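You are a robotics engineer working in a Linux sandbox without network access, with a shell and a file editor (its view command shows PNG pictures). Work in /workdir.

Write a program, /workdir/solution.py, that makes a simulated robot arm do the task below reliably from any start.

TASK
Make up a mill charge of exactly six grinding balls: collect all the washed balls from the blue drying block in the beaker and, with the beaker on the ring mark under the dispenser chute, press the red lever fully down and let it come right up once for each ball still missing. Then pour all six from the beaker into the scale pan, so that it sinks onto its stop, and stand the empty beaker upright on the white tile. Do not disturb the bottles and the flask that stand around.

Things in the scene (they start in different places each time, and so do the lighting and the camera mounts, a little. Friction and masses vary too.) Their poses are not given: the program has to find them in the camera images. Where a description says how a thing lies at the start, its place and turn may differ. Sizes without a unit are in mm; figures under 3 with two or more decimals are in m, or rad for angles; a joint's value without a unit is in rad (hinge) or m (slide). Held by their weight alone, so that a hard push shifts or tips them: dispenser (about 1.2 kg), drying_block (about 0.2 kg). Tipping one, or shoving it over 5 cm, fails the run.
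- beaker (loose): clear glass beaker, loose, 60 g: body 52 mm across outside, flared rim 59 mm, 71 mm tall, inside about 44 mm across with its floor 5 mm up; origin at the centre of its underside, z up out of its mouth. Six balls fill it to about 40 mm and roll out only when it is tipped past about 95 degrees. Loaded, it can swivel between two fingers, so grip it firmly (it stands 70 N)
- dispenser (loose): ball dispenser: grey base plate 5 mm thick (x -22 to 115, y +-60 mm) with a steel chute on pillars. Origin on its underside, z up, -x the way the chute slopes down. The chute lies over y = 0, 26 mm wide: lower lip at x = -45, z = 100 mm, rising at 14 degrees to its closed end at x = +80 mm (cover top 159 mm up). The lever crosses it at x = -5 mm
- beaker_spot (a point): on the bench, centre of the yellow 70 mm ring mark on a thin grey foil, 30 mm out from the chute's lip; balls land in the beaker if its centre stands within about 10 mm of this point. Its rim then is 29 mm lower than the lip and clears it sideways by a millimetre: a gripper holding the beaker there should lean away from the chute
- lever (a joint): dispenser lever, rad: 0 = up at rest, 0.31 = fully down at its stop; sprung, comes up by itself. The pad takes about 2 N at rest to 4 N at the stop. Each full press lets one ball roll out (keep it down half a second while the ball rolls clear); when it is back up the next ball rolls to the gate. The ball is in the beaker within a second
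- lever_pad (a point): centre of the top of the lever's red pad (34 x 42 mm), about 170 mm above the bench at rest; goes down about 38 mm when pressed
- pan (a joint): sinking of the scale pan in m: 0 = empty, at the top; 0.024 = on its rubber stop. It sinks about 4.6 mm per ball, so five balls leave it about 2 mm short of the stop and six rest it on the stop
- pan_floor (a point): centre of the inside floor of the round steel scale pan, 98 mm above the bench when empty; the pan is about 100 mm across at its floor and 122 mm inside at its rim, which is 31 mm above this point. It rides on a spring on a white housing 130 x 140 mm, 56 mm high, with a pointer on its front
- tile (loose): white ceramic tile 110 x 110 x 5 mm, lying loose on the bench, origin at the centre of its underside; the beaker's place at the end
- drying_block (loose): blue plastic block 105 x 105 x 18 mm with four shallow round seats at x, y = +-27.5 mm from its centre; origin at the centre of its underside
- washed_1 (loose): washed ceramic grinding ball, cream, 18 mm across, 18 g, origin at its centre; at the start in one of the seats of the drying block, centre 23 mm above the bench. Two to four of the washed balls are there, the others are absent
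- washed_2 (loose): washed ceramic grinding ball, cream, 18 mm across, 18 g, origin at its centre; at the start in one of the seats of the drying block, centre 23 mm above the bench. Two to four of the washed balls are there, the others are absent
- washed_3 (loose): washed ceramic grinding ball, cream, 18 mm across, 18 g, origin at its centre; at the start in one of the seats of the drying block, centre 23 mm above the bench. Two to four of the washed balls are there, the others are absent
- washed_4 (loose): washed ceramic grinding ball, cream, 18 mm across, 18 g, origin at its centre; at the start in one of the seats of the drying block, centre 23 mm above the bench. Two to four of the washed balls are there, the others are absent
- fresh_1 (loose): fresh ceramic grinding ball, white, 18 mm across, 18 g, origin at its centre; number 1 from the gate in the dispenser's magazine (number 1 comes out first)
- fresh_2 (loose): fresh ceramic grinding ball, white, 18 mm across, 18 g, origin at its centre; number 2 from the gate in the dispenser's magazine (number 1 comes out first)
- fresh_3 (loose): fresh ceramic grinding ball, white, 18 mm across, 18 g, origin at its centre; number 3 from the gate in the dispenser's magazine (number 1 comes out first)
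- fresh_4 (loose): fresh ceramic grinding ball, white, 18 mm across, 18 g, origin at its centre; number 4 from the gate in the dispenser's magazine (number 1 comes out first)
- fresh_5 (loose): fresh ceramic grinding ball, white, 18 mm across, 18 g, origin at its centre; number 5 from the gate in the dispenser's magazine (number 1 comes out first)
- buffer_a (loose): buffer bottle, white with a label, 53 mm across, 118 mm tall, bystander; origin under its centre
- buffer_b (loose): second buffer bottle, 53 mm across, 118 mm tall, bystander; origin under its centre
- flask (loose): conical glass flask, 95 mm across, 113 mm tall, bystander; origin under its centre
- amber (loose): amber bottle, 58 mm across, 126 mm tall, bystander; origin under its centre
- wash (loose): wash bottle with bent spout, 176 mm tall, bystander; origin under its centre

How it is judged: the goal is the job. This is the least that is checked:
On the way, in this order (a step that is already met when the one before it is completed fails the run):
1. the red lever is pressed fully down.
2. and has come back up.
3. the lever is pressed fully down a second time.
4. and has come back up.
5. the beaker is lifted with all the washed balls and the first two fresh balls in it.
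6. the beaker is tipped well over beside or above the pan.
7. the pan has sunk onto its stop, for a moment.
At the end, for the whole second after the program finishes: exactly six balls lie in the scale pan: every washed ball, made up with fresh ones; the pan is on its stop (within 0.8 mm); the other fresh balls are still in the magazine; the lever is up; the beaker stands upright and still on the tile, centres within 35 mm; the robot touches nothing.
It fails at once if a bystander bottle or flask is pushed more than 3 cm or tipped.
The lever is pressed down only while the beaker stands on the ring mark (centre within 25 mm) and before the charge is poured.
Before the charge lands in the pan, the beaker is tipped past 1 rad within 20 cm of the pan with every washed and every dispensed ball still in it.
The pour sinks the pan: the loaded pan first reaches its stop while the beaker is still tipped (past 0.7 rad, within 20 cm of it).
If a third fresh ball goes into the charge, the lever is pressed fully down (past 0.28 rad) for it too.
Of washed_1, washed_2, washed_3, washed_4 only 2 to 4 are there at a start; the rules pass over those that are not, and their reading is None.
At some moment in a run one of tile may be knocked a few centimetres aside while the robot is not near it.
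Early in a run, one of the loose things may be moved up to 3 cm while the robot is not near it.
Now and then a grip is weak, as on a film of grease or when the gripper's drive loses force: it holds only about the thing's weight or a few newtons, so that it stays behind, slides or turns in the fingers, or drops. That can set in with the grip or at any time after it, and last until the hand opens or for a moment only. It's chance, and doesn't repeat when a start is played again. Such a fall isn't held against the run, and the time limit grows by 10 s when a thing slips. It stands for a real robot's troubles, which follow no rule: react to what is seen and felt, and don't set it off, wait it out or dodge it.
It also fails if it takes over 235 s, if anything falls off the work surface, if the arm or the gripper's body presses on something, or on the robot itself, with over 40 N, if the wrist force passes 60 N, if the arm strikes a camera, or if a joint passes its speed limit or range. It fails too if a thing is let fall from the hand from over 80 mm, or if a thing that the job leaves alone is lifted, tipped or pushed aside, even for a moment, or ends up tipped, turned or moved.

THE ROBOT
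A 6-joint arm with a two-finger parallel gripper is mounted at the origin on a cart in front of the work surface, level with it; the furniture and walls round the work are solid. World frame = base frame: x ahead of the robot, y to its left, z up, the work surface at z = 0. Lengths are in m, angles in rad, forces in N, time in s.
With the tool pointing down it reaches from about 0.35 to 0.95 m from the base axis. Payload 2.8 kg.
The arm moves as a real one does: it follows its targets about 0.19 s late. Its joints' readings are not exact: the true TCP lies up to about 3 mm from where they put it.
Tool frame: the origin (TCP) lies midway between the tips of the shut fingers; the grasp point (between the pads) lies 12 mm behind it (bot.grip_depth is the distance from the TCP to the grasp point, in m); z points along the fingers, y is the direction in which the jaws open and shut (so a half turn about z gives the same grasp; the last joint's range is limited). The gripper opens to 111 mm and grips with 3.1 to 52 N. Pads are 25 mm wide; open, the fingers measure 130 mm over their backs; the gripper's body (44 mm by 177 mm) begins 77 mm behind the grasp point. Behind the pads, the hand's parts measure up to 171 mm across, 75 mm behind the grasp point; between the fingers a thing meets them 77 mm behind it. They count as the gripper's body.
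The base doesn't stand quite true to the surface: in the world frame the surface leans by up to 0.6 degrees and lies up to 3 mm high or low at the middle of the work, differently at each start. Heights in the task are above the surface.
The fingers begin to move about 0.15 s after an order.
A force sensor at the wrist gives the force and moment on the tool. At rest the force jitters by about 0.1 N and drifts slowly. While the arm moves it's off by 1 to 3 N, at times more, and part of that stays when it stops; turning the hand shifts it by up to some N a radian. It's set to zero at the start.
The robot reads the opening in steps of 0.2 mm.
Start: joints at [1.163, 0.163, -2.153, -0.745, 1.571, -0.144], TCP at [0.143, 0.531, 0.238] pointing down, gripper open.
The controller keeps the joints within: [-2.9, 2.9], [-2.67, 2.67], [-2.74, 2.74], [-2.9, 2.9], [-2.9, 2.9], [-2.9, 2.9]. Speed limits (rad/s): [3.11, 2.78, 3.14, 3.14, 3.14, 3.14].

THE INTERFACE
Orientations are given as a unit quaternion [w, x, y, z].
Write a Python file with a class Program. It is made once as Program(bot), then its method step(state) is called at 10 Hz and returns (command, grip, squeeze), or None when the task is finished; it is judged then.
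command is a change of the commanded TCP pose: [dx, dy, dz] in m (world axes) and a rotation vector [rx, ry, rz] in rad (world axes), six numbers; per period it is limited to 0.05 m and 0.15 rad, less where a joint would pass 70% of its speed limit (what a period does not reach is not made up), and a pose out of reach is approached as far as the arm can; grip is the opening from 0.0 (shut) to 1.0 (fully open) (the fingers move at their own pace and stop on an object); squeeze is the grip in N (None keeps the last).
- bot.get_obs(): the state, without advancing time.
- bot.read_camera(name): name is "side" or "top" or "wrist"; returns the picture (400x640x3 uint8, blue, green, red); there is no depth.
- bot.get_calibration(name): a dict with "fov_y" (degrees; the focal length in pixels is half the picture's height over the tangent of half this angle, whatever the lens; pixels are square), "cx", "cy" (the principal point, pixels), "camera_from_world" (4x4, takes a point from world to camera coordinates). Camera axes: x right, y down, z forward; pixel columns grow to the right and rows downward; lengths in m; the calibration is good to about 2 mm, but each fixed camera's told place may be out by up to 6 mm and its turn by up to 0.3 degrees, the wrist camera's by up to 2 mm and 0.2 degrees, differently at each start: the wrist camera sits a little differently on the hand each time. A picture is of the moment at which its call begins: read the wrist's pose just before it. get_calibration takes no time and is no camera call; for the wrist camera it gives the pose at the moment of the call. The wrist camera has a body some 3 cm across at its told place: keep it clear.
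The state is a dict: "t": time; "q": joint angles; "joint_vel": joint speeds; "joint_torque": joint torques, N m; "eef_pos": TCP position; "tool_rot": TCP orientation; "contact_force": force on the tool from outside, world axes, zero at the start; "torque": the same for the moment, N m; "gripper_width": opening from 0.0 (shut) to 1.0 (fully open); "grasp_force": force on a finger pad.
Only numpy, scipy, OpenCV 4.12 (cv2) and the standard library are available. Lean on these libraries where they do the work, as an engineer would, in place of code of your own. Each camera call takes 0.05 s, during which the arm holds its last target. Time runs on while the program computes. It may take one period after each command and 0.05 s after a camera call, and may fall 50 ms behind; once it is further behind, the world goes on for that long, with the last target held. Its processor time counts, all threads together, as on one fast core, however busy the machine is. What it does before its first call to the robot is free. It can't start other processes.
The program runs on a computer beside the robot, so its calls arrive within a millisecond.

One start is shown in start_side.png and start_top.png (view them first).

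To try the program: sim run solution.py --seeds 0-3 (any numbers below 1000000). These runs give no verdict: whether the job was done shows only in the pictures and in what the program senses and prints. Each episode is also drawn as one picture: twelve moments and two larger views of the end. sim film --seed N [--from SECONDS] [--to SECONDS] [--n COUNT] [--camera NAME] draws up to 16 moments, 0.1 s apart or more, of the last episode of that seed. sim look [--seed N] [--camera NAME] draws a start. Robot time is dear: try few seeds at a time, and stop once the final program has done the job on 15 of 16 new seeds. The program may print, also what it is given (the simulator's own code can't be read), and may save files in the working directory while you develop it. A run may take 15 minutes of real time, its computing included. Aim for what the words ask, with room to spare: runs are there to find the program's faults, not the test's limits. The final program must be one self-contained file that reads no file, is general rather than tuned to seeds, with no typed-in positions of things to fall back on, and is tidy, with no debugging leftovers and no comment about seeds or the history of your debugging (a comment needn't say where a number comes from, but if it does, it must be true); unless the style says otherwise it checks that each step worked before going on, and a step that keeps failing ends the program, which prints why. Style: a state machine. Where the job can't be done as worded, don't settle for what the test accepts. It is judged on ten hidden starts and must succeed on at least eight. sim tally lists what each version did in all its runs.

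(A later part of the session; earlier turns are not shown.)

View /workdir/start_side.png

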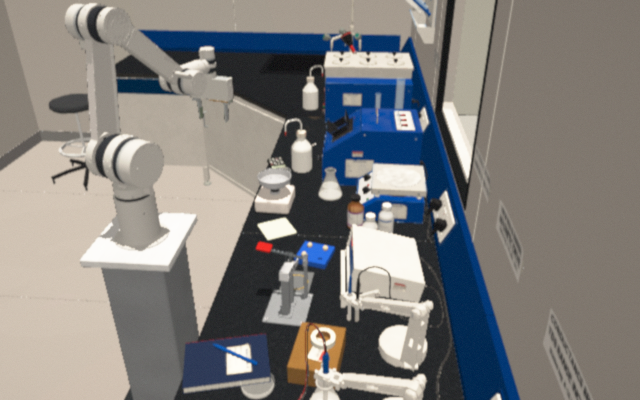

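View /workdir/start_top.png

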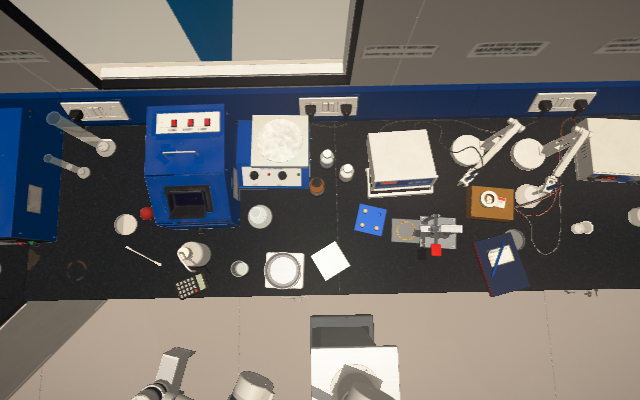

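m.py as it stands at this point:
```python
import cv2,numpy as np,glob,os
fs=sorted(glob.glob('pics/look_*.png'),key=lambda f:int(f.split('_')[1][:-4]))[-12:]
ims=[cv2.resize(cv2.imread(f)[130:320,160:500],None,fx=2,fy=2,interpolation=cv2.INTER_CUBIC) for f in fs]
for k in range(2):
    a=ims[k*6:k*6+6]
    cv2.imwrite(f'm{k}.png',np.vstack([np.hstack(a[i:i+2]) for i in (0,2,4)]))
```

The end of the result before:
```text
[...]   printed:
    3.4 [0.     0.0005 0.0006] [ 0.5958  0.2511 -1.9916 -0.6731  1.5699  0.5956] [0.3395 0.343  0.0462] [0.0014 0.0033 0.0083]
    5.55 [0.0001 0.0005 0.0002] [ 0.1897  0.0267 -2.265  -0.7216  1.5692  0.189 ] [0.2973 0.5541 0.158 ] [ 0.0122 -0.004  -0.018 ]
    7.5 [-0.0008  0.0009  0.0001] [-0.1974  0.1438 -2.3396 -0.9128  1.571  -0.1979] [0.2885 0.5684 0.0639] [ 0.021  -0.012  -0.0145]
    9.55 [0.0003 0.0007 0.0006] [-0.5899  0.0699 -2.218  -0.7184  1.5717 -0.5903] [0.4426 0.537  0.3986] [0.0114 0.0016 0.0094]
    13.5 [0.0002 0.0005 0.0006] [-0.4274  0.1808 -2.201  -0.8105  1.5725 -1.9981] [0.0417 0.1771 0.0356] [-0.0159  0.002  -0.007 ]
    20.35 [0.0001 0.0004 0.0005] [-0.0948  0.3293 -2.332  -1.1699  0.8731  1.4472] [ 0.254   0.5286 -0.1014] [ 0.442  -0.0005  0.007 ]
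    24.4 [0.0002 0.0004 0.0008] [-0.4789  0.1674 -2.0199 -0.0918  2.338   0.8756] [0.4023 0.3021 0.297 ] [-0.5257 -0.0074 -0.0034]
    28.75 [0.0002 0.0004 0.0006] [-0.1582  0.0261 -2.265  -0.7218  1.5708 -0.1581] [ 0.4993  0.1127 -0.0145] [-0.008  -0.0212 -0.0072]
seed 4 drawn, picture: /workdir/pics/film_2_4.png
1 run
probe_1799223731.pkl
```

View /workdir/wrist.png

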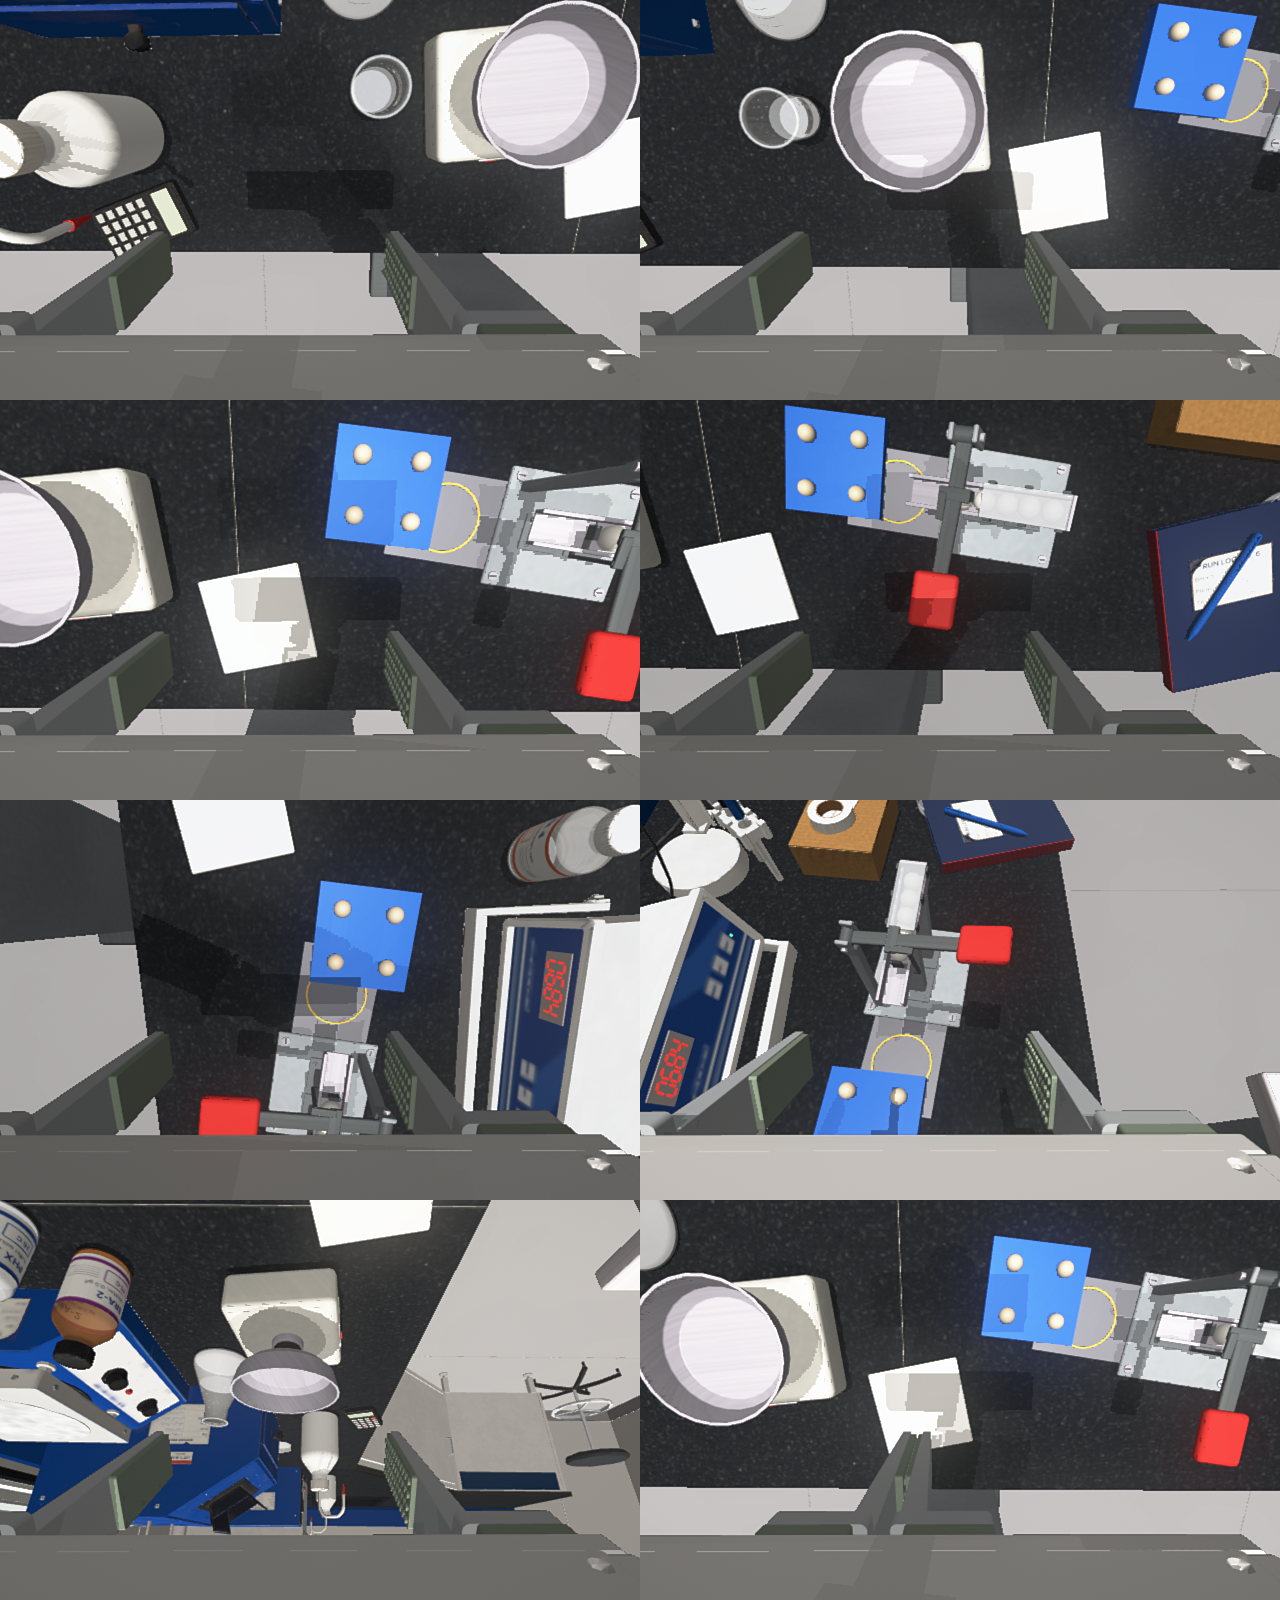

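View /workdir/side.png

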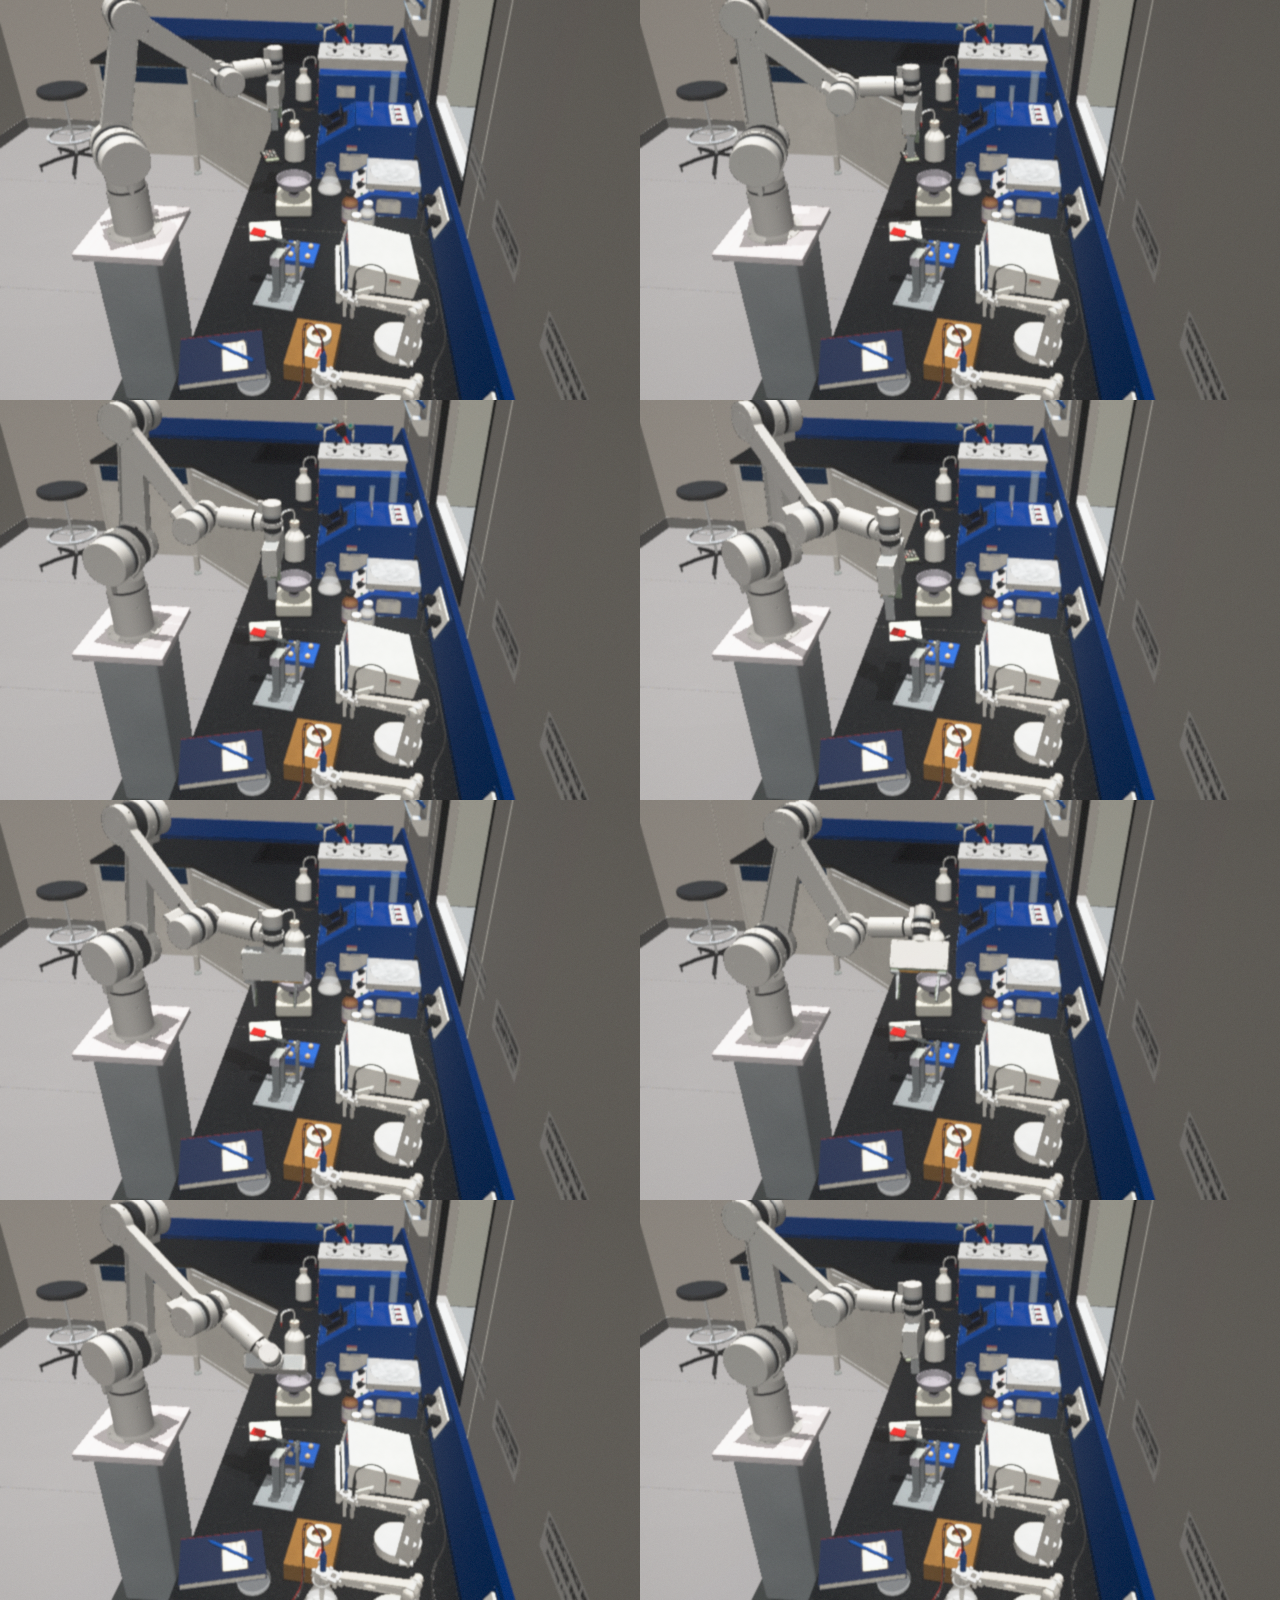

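```bash
cd /workdir; cat > kin.py <<'E'
import pickle,glob,cv2,numpy as np
from scipy.optimize import least_squares
from scipy.spatial.transform import Rotation as Rot
np.set_printoptions(precision=4,suppress=True,linewidth=200)
log,shots=pickle.load(open(sorted(glob.glob('d/probe*'))[0],'rb'))
Q=np.array([l['q'] for l in log]);P=np.array([l['eef_pos'] for l in log]);R=Rot.from_quat([l['tool_rot'] for l in log],scalar_first=True)
# linear regress: radial, lateral, z
c,s=np.cos(Q[:,0]),np.sin(Q[:,0]); Z=R.as_matrix()[:,:,2]
rad=P[:,0]*c+P[:,1]*s; lat=-P[:,0]*s+P[:,1]*c; zr=Z[:,0]*c+Z[:,1]*s; zl=-Z[:,0]*s+Z[:,1]*c
A=np.c_[np.ones(len(Q)),zl]; x=np.linalg.lstsq(A,lat,rcond=None)[0]; print(x,np.abs(A@x-lat).max()); L=x[1]
a2=Q[:,1];a3=a2-Q[:,2];a4=a3+Q[:,3]
print(np.c_[a4,Q[:,4],zr,zl,Z[:,2]][::25])
def f(v):
    return np.r_[v[0]+v[2]*np.sin(a2)+v[3]*np.sin(a3)+v[4]*np.sin(a4)+L*zr-rad, v[1]+v[2]*np.cos(a2)+v[3]*np.cos(a3)+v[4]*np.cos(a4)+L*Z[:,2]-P[:,2]]
r=least_squares(f,np.zeros(5));print(r.x,np.abs(r.fun).max())
for l in log[::3][:60]: print(l['t'],l['contact_force'],l['torque'])
print([round(l['gripper_width'],3) for l in log[-45:]],log[-1])
w=[s for s in shots if s[0]=='wrist']
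for s in w:
    T=np.linalg.inv(s[1]['camera_from_world']);Rt=Rot.from_quat(s[3]['tool_rot'],scalar_first=True)
    print(Rt.inv().apply(T[:3,3]-s[3]['eef_pos']),(Rt.inv()*Rot.from_matrix(T[:3,:3])).as_euler('xyz',degrees=True),s[1]['fov_y'])
cv2.imwrite('a.png',np.vstack([cv2.resize(w[0][2][0:200,280:640],None,fx=3,fy=3,interpolation=cv2.INTER_CUBIC),cv2.resize(w[5][2][30:330,140:500],None,fx=3,fy=3,interpolation=cv2.INTER_CUBIC)]))
cv2.imwrite('b.png',cv2.resize(shots[0][2],None,fx=2.5,fy=2.5,interpolation=cv2.INTER_CUBIC))
E
python3 kin.py
```

View /workdir/a.png

View /workdir/b.png

```text
[0.0791 0.2319] 1.1102230246251565e-16
[[ 1.5724  1.5708 -0.0017  0.     -1.    ]
 [ 1.5677  1.5708  0.0031 -0.     -1.    ]
 [ 1.5701  1.5693  0.0007 -0.0015 -1.    ]
 [ 1.5735  1.571  -0.0027  0.0002 -1.    ]
 [ 1.571   1.5718 -0.0002  0.001  -1.    ]
 [ 1.5715  1.5725 -0.0007  0.0017 -1.    ]
 [ 1.298   1.5855  0.2694  0.0147 -0.9629]
 [ 1.2667  0.9657  0.2462 -0.5689 -0.7847]
 [ 1.4921  0.9201  0.0626 -0.6058 -0.7932]
 [ 1.9979  2.2675 -0.3177  0.6417 -0.698 ]
 [ 2.0033  2.0491 -0.3721  0.4603 -0.806 ]
 [ 1.5693  1.5708  0.0015  0.     -1.    ]]
[-0.      0.2974  0.4162  0.3506  0.2192] 3.885780586188048e-16
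0.0 [0. 0. 0.] [ 0.0019 -0.0036  0.0169]
0.4 [-1.1596  0.6245  0.3097] [0.0049 0.0293 0.0008]
0.7 [-0.8102  0.1972  0.4357] [ 0.0354 -0.0096 -0.0014]
1.0 [-0.0036  0.0276 -1.2213] [ 0.0353 -0.0059  0.0144]
1.3 [0.2273 1.4736 0.1263] [ 0.0079  0.0177 -0.0066]
1.6 [-0.4379 -0.3114  0.309 ] [ 0.0122  0.0154 -0.0097]
1.9 [1.2068 0.9538 0.7104] [ 0.0244 -0.0059  0.0054]
2.2 [0.2403 0.4182 0.7065] [0.0087 0.0011 0.0076]
2.5 [ 0.6375 -0.9796 -0.3784] [ 0.0105 -0.0153 -0.0084]
2.8 [-0.3788 -0.0169 -0.0156] [ 0.0058 -0.0205 -0.0051]
3.1 [-0.0092  0.2455 -0.0086] [ 0.0059  0.0054 -0.0051]
3.4 [0.3395 0.343  0.0462] [0.0014 0.0033 0.0083]
3.85 [-0.0724  1.1853  0.9189] [ 0.0857 -0.0342 -0.001 ]
4.15 [-1.081  -1.0211 -0.3052] [ 0.0294  0.0082 -0.0169]
4.45 [-0.1277 -0.8869 -0.2818] [ 0.0149 -0.0093  0.004 ]
4.75 [ 1.7768 -1.1355  0.9243] [-0.0194 -0.0121 -0.0007]
5.05 [ 0.5787  1.0041 -0.716 ] [-0.0226 -0.0043 -0.0086]
5.35 [0.2698 0.3934 0.1009] [ 0.0116 -0.0009 -0.0027]
5.8 [0.3743 0.6563 0.2786] [ 0.0171 -0.0021 -0.0005]
6.1 [-0.2271  1.7831  0.2163] [ 0.0395  0.0086 -0.0037]
6.4 [1.3633 0.0248 0.2789] [ 0.0219 -0.0061  0.0075]
6.7 [ 0.7157 -0.3373 -0.5988] [-0.0094 -0.0091 -0.0003]
7.0 [ 1.0965 -0.2378 -0.0713] [-0.0195 -0.0133 -0.0028]
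7.3 [0.8618 0.4542 0.2573] [ 0.0071 -0.0102 -0.0085]
7.75 [ 0.5686  0.6581 -0.261 ] [ 0.022   0.0115 -0.0036]
8.05 [0.8917 0.3632 0.1731] [ 0.0443 -0.0192 -0.01  ]
8.35 [0.0666 2.1741 0.0728] [ 0.0183 -0.0211 -0.0154]
8.65 [ 0.7602 -0.1311 -0.5982] [ 0.001  -0.0148  0.0022]
8.95 [1.4735 1.0177 0.1068] [-0.0178  0.0059 -0.0031]
9.25 [0.4209 0.5211 0.1864] [0.0139 0.0008 0.0085]
9.55 [0.4426 0.537  0.3986] [0.0114 0.0016 0.0094]
10.0 [0.1054 0.1249 0.3145] [ 0.0018  0.0094 -0.0033]
10.3 [ 0.0186  0.374  -0.3714] [-0.0026  0.0031 -0.0047]
10.6 [ 0.0634 -0.3908 -0.7764] [ 0.0095  0.0046 -0.0006]
10.9 [-0.9641  0.2696  0.0755] [ 0.0034 -0.0132 -0.0069]
11.2 [ 0.0075 -0.086  -0.2361] [-0.0119 -0.0133 -0.0137]
11.5 [ 1.8737  0.291  -1.0742] [ 0.0159  0.0013 -0.0179]
11.8 [ 1.1291 -0.0477 -0.0281] [-0.0046 -0.0035  0.0114]
12.1 [ 0.1031 -0.5543  0.3546] [-0.0047 -0.0088  0.0075]
12.4 [ 0.688  -0.9085  0.1366] [-0.0079  0.0008 -0.0119]
12.7 [0.1124 0.409  0.122 ] [-0.0014  0.032  -0.0084]
13.0 [0.4743 0.2046 0.3759] [-0.0017 -0.0024 -0.0054]
13.3 [0.0953 0.2468 0.5052] [ 0.0024 -0.0019  0.0136]
13.75 [ 0.2146 -0.0712  0.131 ] [-0.0114 -0.01   -0.0182]
14.05 [0.1753 0.5255 0.1121] [-0.0146  0.0266  0.0048]
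14.35 [-0.1979  0.0655 -0.1204] [-0.0065  0.0259 -0.0003]
14.65 [0.2805 0.2039 0.2852] [ 0.009   0.0215 -0.0148]
14.95 [-0.0156 -0.0068  0.004 ] [0.0075 0.0636 0.0265]
15.25 [ 0.7543 -0.5442  0.432 ] [0.0184 0.0901 0.0026]
15.55 [ 0.3029 -0.3029 -0.2875] [0.0565 0.1077 0.0015]
15.85 [-0.0581 -0.3775  0.3743] [0.0747 0.1609 0.0168]
16.15 [-0.1979 -0.0035  0.3485] [0.0984 0.2167 0.007 ]
16.45 [0.2736 0.6655 0.1992] [0.1463 0.2224 0.0219]
16.75 [ 0.4696  0.0458 -0.4397] [ 0.19    0.2359 -0.0044]
17.05 [1.3435 1.1421 0.6158] [0.2697 0.2465 0.0021]
17.35 [0.8428 0.7088 0.7963] [ 0.3044  0.2055 -0.0056]
17.65 [ 0.9542 -0.4937  0.1836] [0.3378 0.1747 0.0133]
17.95 [ 1.0756  0.91   -0.0854] [0.4032 0.1589 0.0007]
18.25 [ 0.3641 -0.2997 -1.2729] [ 0.3924  0.1224 -0.0004]
18.55 [-0.2955 -0.0717 -0.0883] [0.4007 0.0831 0.0036]
[1.0, 1.0, 1.0, 1.0, 0.976, 0.88, 0.771, 0.659, 0.55, 0.438, 0.329, 0.217, 0.106, 0.018, 0.004, 0.004, 0.004, 0.004, 0.004, 0.004, 0.004, 0.004, 0.004, 0.004, 0.004, 0.004, 0.004, 0.004, 0.004, 0.004, 0.004, 0.004, 0.004, 0.004, 0.004, 0.004, 0.004, 0.004, 0.004, 0.004, 0.004, 0.004, 0.004, 0.004, 0.004] {'t': 28.75, 'q': array([-0.1582,  0.0261, -2.265 , -0.7218,  1.5708, -0.1581]), 'joint_vel': array([-0.0009, -0.0007,  0.0006, -0.0025, -0.0029,  0.0003]), 'joint_torque': array([ 14.8839, -40.2319,   6.0008,  -8.5081,  -0.9283,  -0.7085]), 'eef_pos': array([0.5002, 0.0004, 0.2506]), 'tool_rot': array([ 0.0001,  1.    , -0.0001,  0.0008]), 'contact_force': array([ 0.4993,  0.1127, -0.0145]), 'torque': array([-0.008 , -0.0212, -0.0072]), 'grasp_force': 0.0, 'gripper_width': 0.003983417447728912, 'cp': array([0.5 , 0.  , 0.25])}
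[ 0.0717  0.0195 -0.162 ] [-15.0844   0.0111  90.0488] 61.021693892832474
[ 0.0717  0.0195 -0.162 ] [-15.0852   0.0124  90.0567] 61.021693892832474
[ 0.0717  0.0194 -0.162 ] [-15.0829   0.0168  90.0445] 61.021693892832474
[ 0.0717  0.0194 -0.162 ] [-15.0871   0.0145  90.0477] 61.021693892832474
[ 0.0717  0.0194 -0.162 ] [-15.0889   0.0151  90.0474] 61.021693892832474
[ 0.0717  0.0194 -0.162 ] [-15.0877   0.0112  90.0478] 61.021693892832474
[ 0.0717  0.0195 -0.162 ] [-15.0883   0.0119  90.0471] 61.021693892832474
[ 0.0717  0.0194 -0.162 ] [-15.0888   0.0144  90.0458] 61.021693892832474
```

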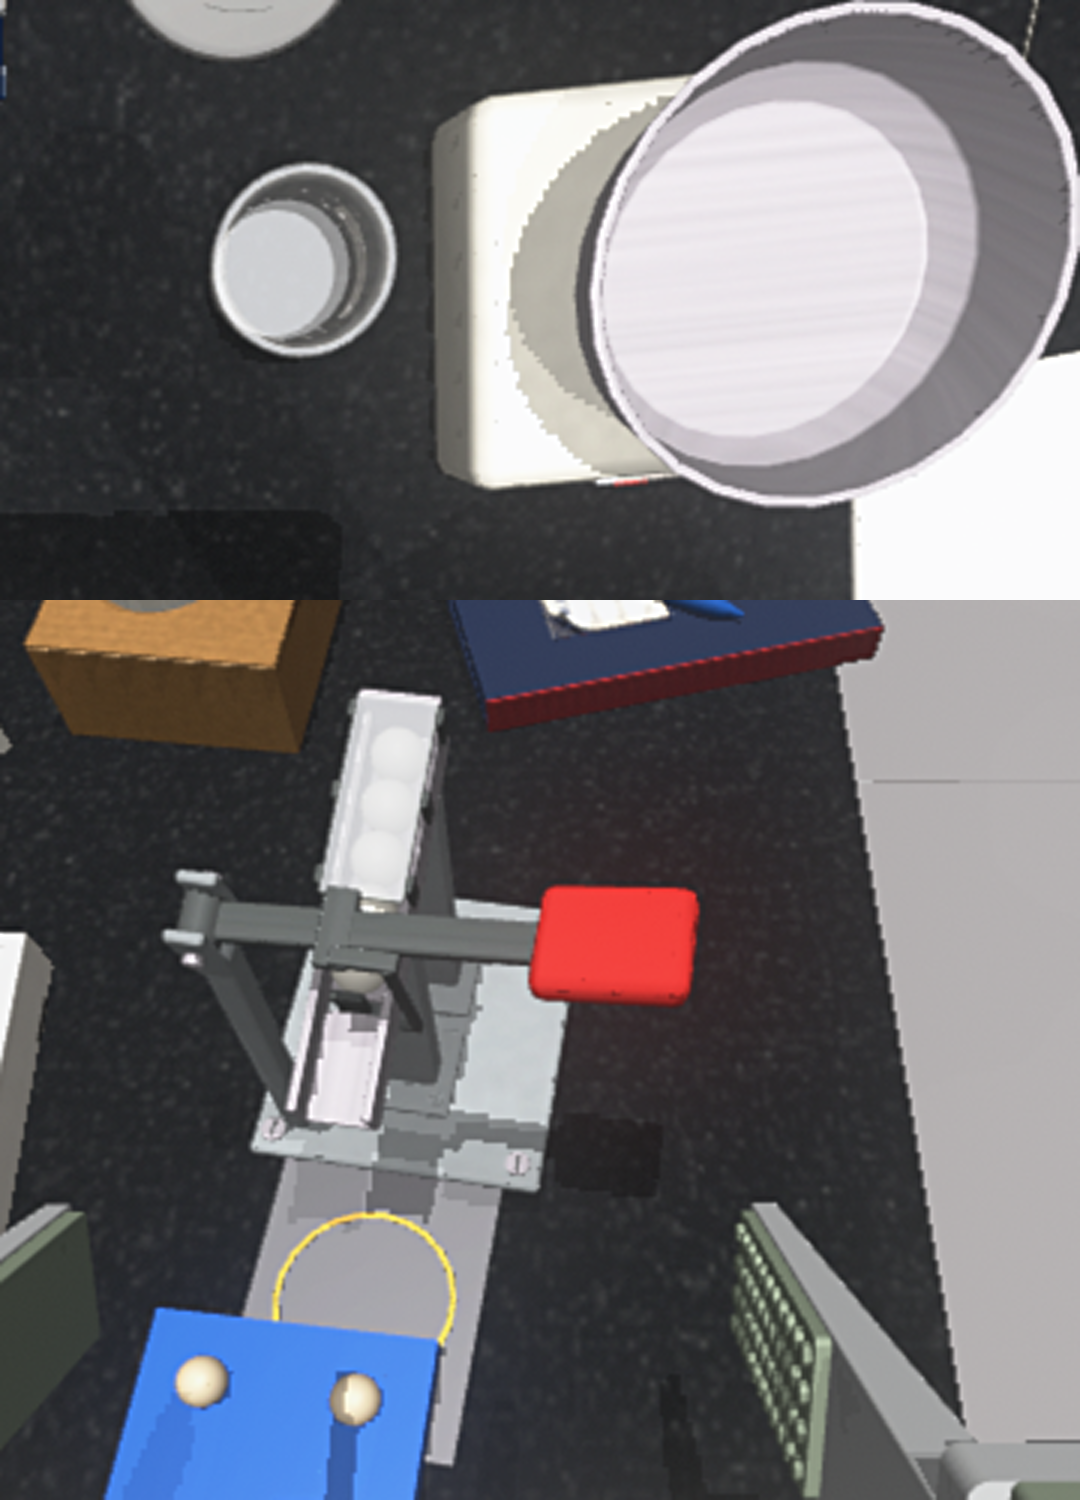

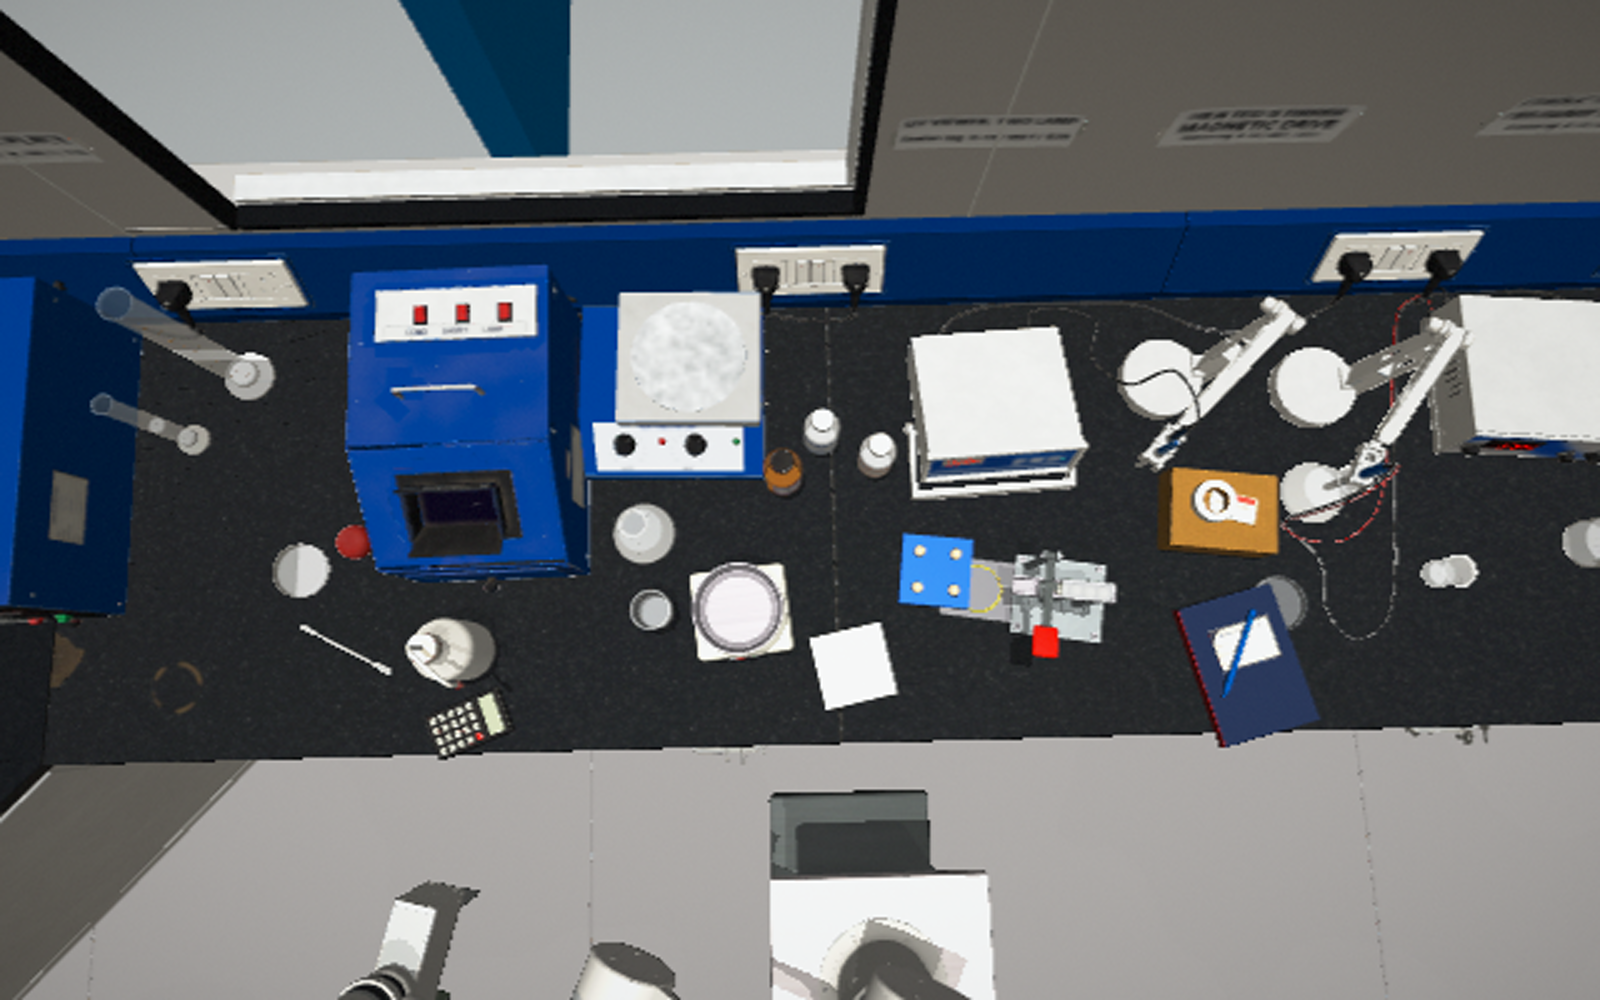

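```bash
cd /workdir; mkdir -p tops; for s in $(seq 0 59); do f=$(sim look --seed $s --camera top | cut -d' ' -f2); mv $f tops/$s.png; done
cat > m.py <<'E'
import cv2,numpy as np,pickle,glob
ims=[]
for s in range(12,60):
    i=cv2.resize(cv2.imread(f'tops/{s}.png')[135:315,170:490],None,fx=1.25,fy=1.25,interpolation=cv2.INTER_CUBIC)
    cv2.putText(i,str(s),(5,220),0,.7,(0,0,255),2); ims.append(i)
for k in range(2):
    a=ims[k*24:k*24+24]
    cv2.imwrite(f'm{k}.png',np.vstack([np.hstack(a[i:i+4]) for i in range(0,24,4)]))
log,shots=pickle.load(open(sorted(glob.glob('d/probe*'))[0],'rb'))
def edge(im,cols,r0,r1):
    g=im.mean(2); out=[]
    for c in cols:
        p=g[r0:r1,c-2:c+3].mean(1); d=np.clip(np.diff(p),0,None); k=d.argmax(); w=d[max(k-2,0):k+3]
        out.append(r0+max(k-2,0)+(w*np.arange(len(w))).sum()/w.sum())
    out=np.array(out); print(np.round(out-np.polyval(np.polyfit(cols,out,1),cols),2))
edge(shots[0][2],[110,130,150,220,260,300,340,380,420,460,540,580,620],280,312)
edge([s for s in shots if s[0]=='wrist'][2][2],[10,40,70,200,230,440+40,520,560,600,630],300,318)
edge([s for s in shots if s[0]=='wrist'][0][2],[10,40,70,200,230,300,350,440,480],245,262)
for s in (0,1,2,3): edge(cv2.imread(f'tops/{s}.png'),[110,130,150,220,260,300,340,380,420,460,540,580,620],275,315)
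E
python3 m.py
```

View /workdir/m0.png

View /workdir/m1.png

```text
[ 0.15 -0.3   0.22  0.2   0.31  0.21 -0.48 -0.37 -0.29 -0.15  0.04  0.17
  0.28]
[-1.76 -1.93  6.18 -1.34 -1.42 -0.52 -0.61  0.59  0.43  0.37]
[ 0.18  0.   -0.17  0.13 -0.04 -0.45  0.26  0.21 -0.11]
[ 0.21  0.06 -0.1  -0.56  0.18  0.23 -0.37  0.36  0.05 -0.18  0.28  0.13
 -0.31]
[ 0.42 -0.21  0.13 -0.47  0.27  0.13 -0.22 -0.44  0.29  0.04 -0.41  0.36
  0.12]
[ 0.42 -0.38  0.2   0.14  0.25  0.17 -0.53 -0.4  -0.31 -0.19  0.02  0.34
  0.27]
[-0.01  0.03  0.22  0.15 -0.38  0.2  -0.35  0.16 -0.34  0.16  0.16 -0.14
  0.15]
```

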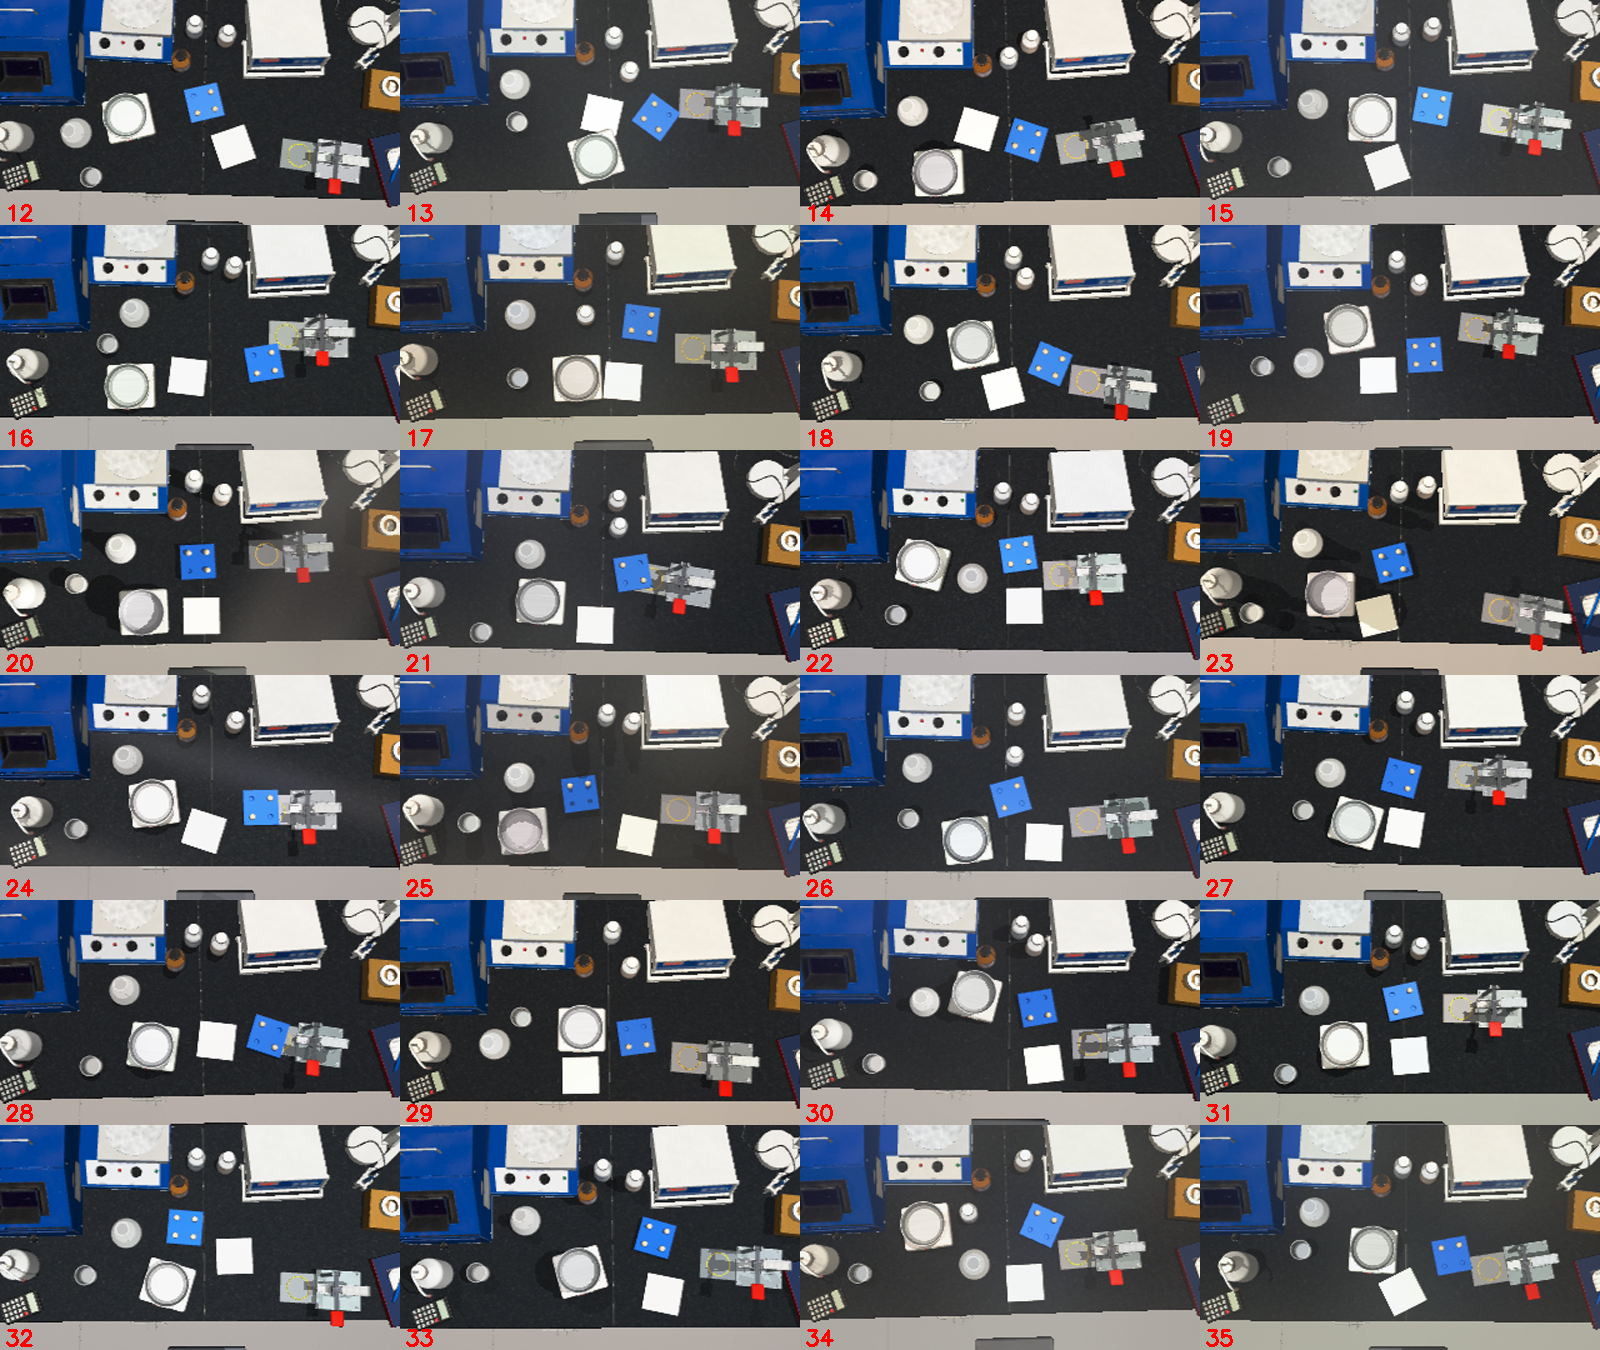

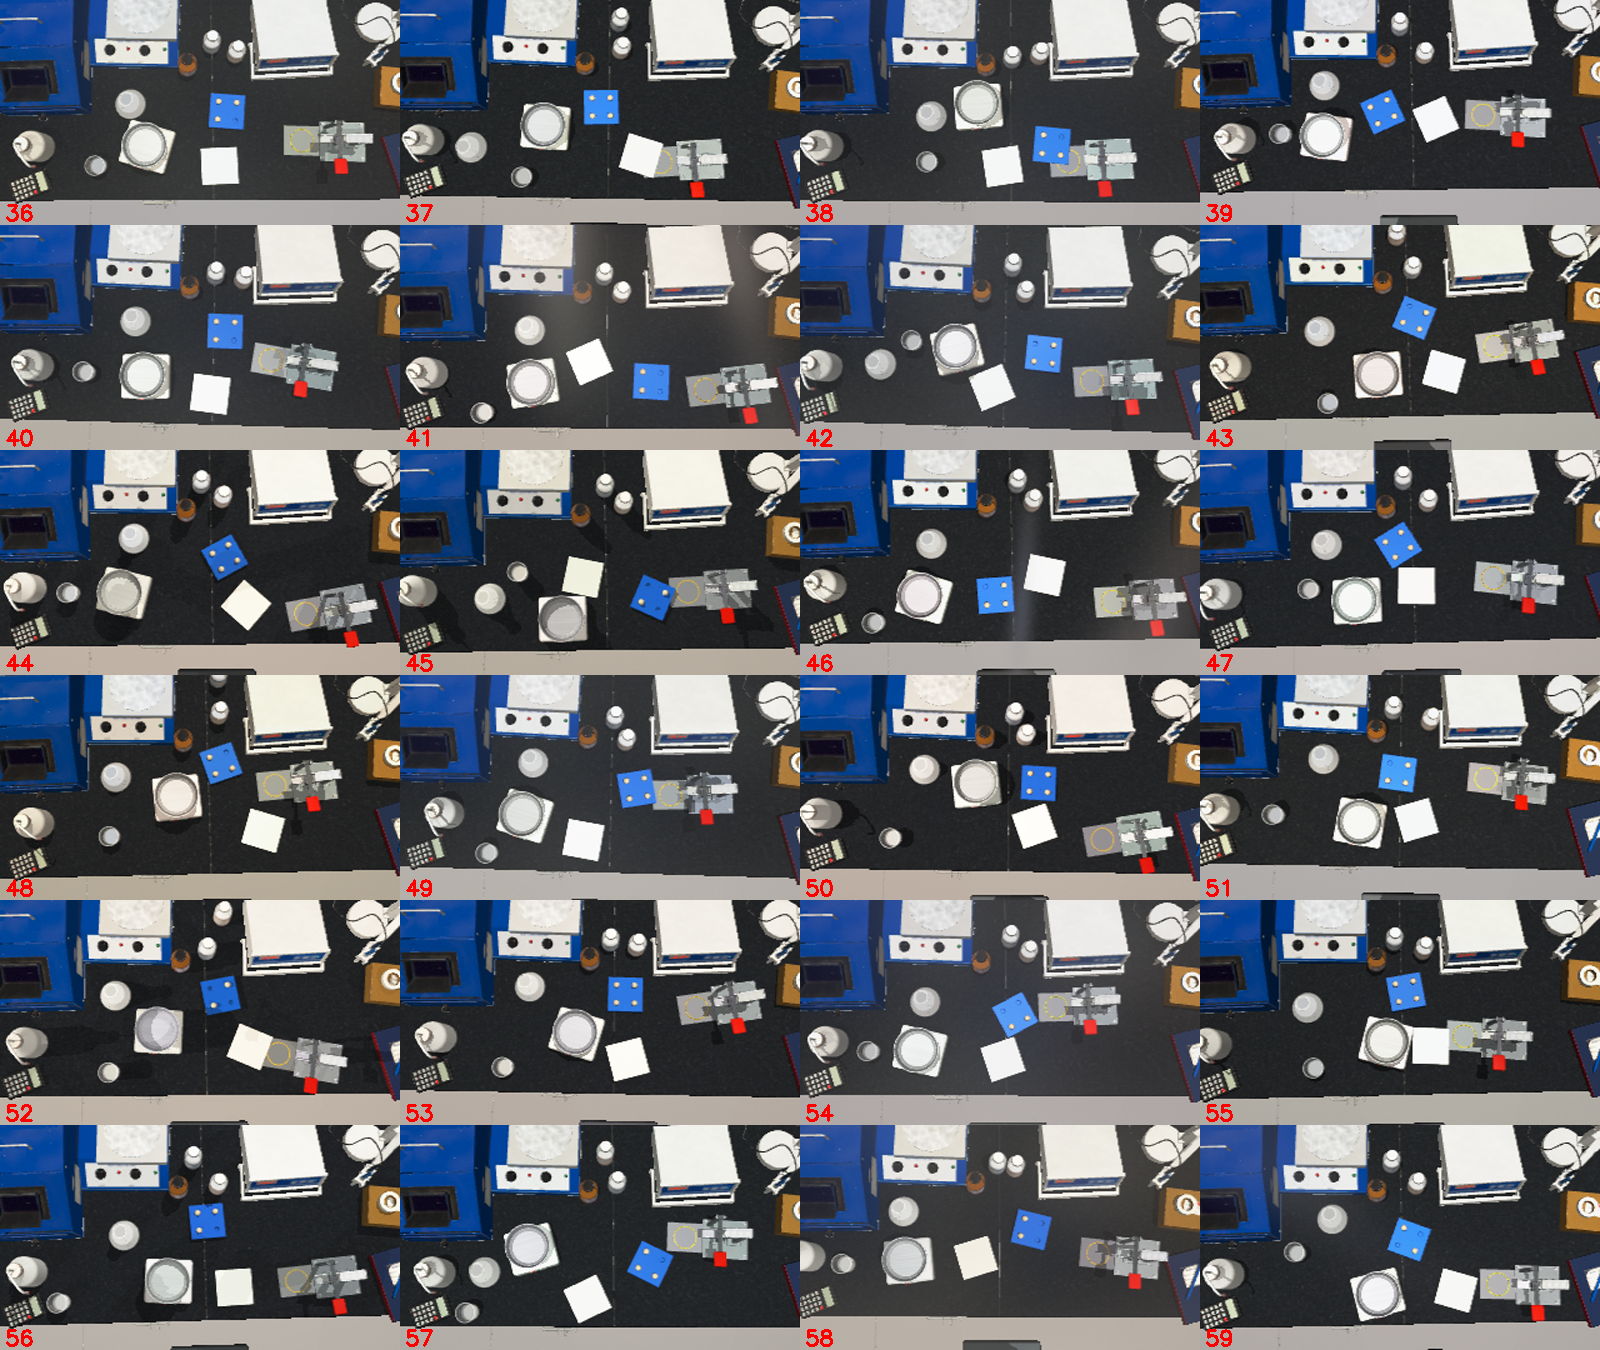

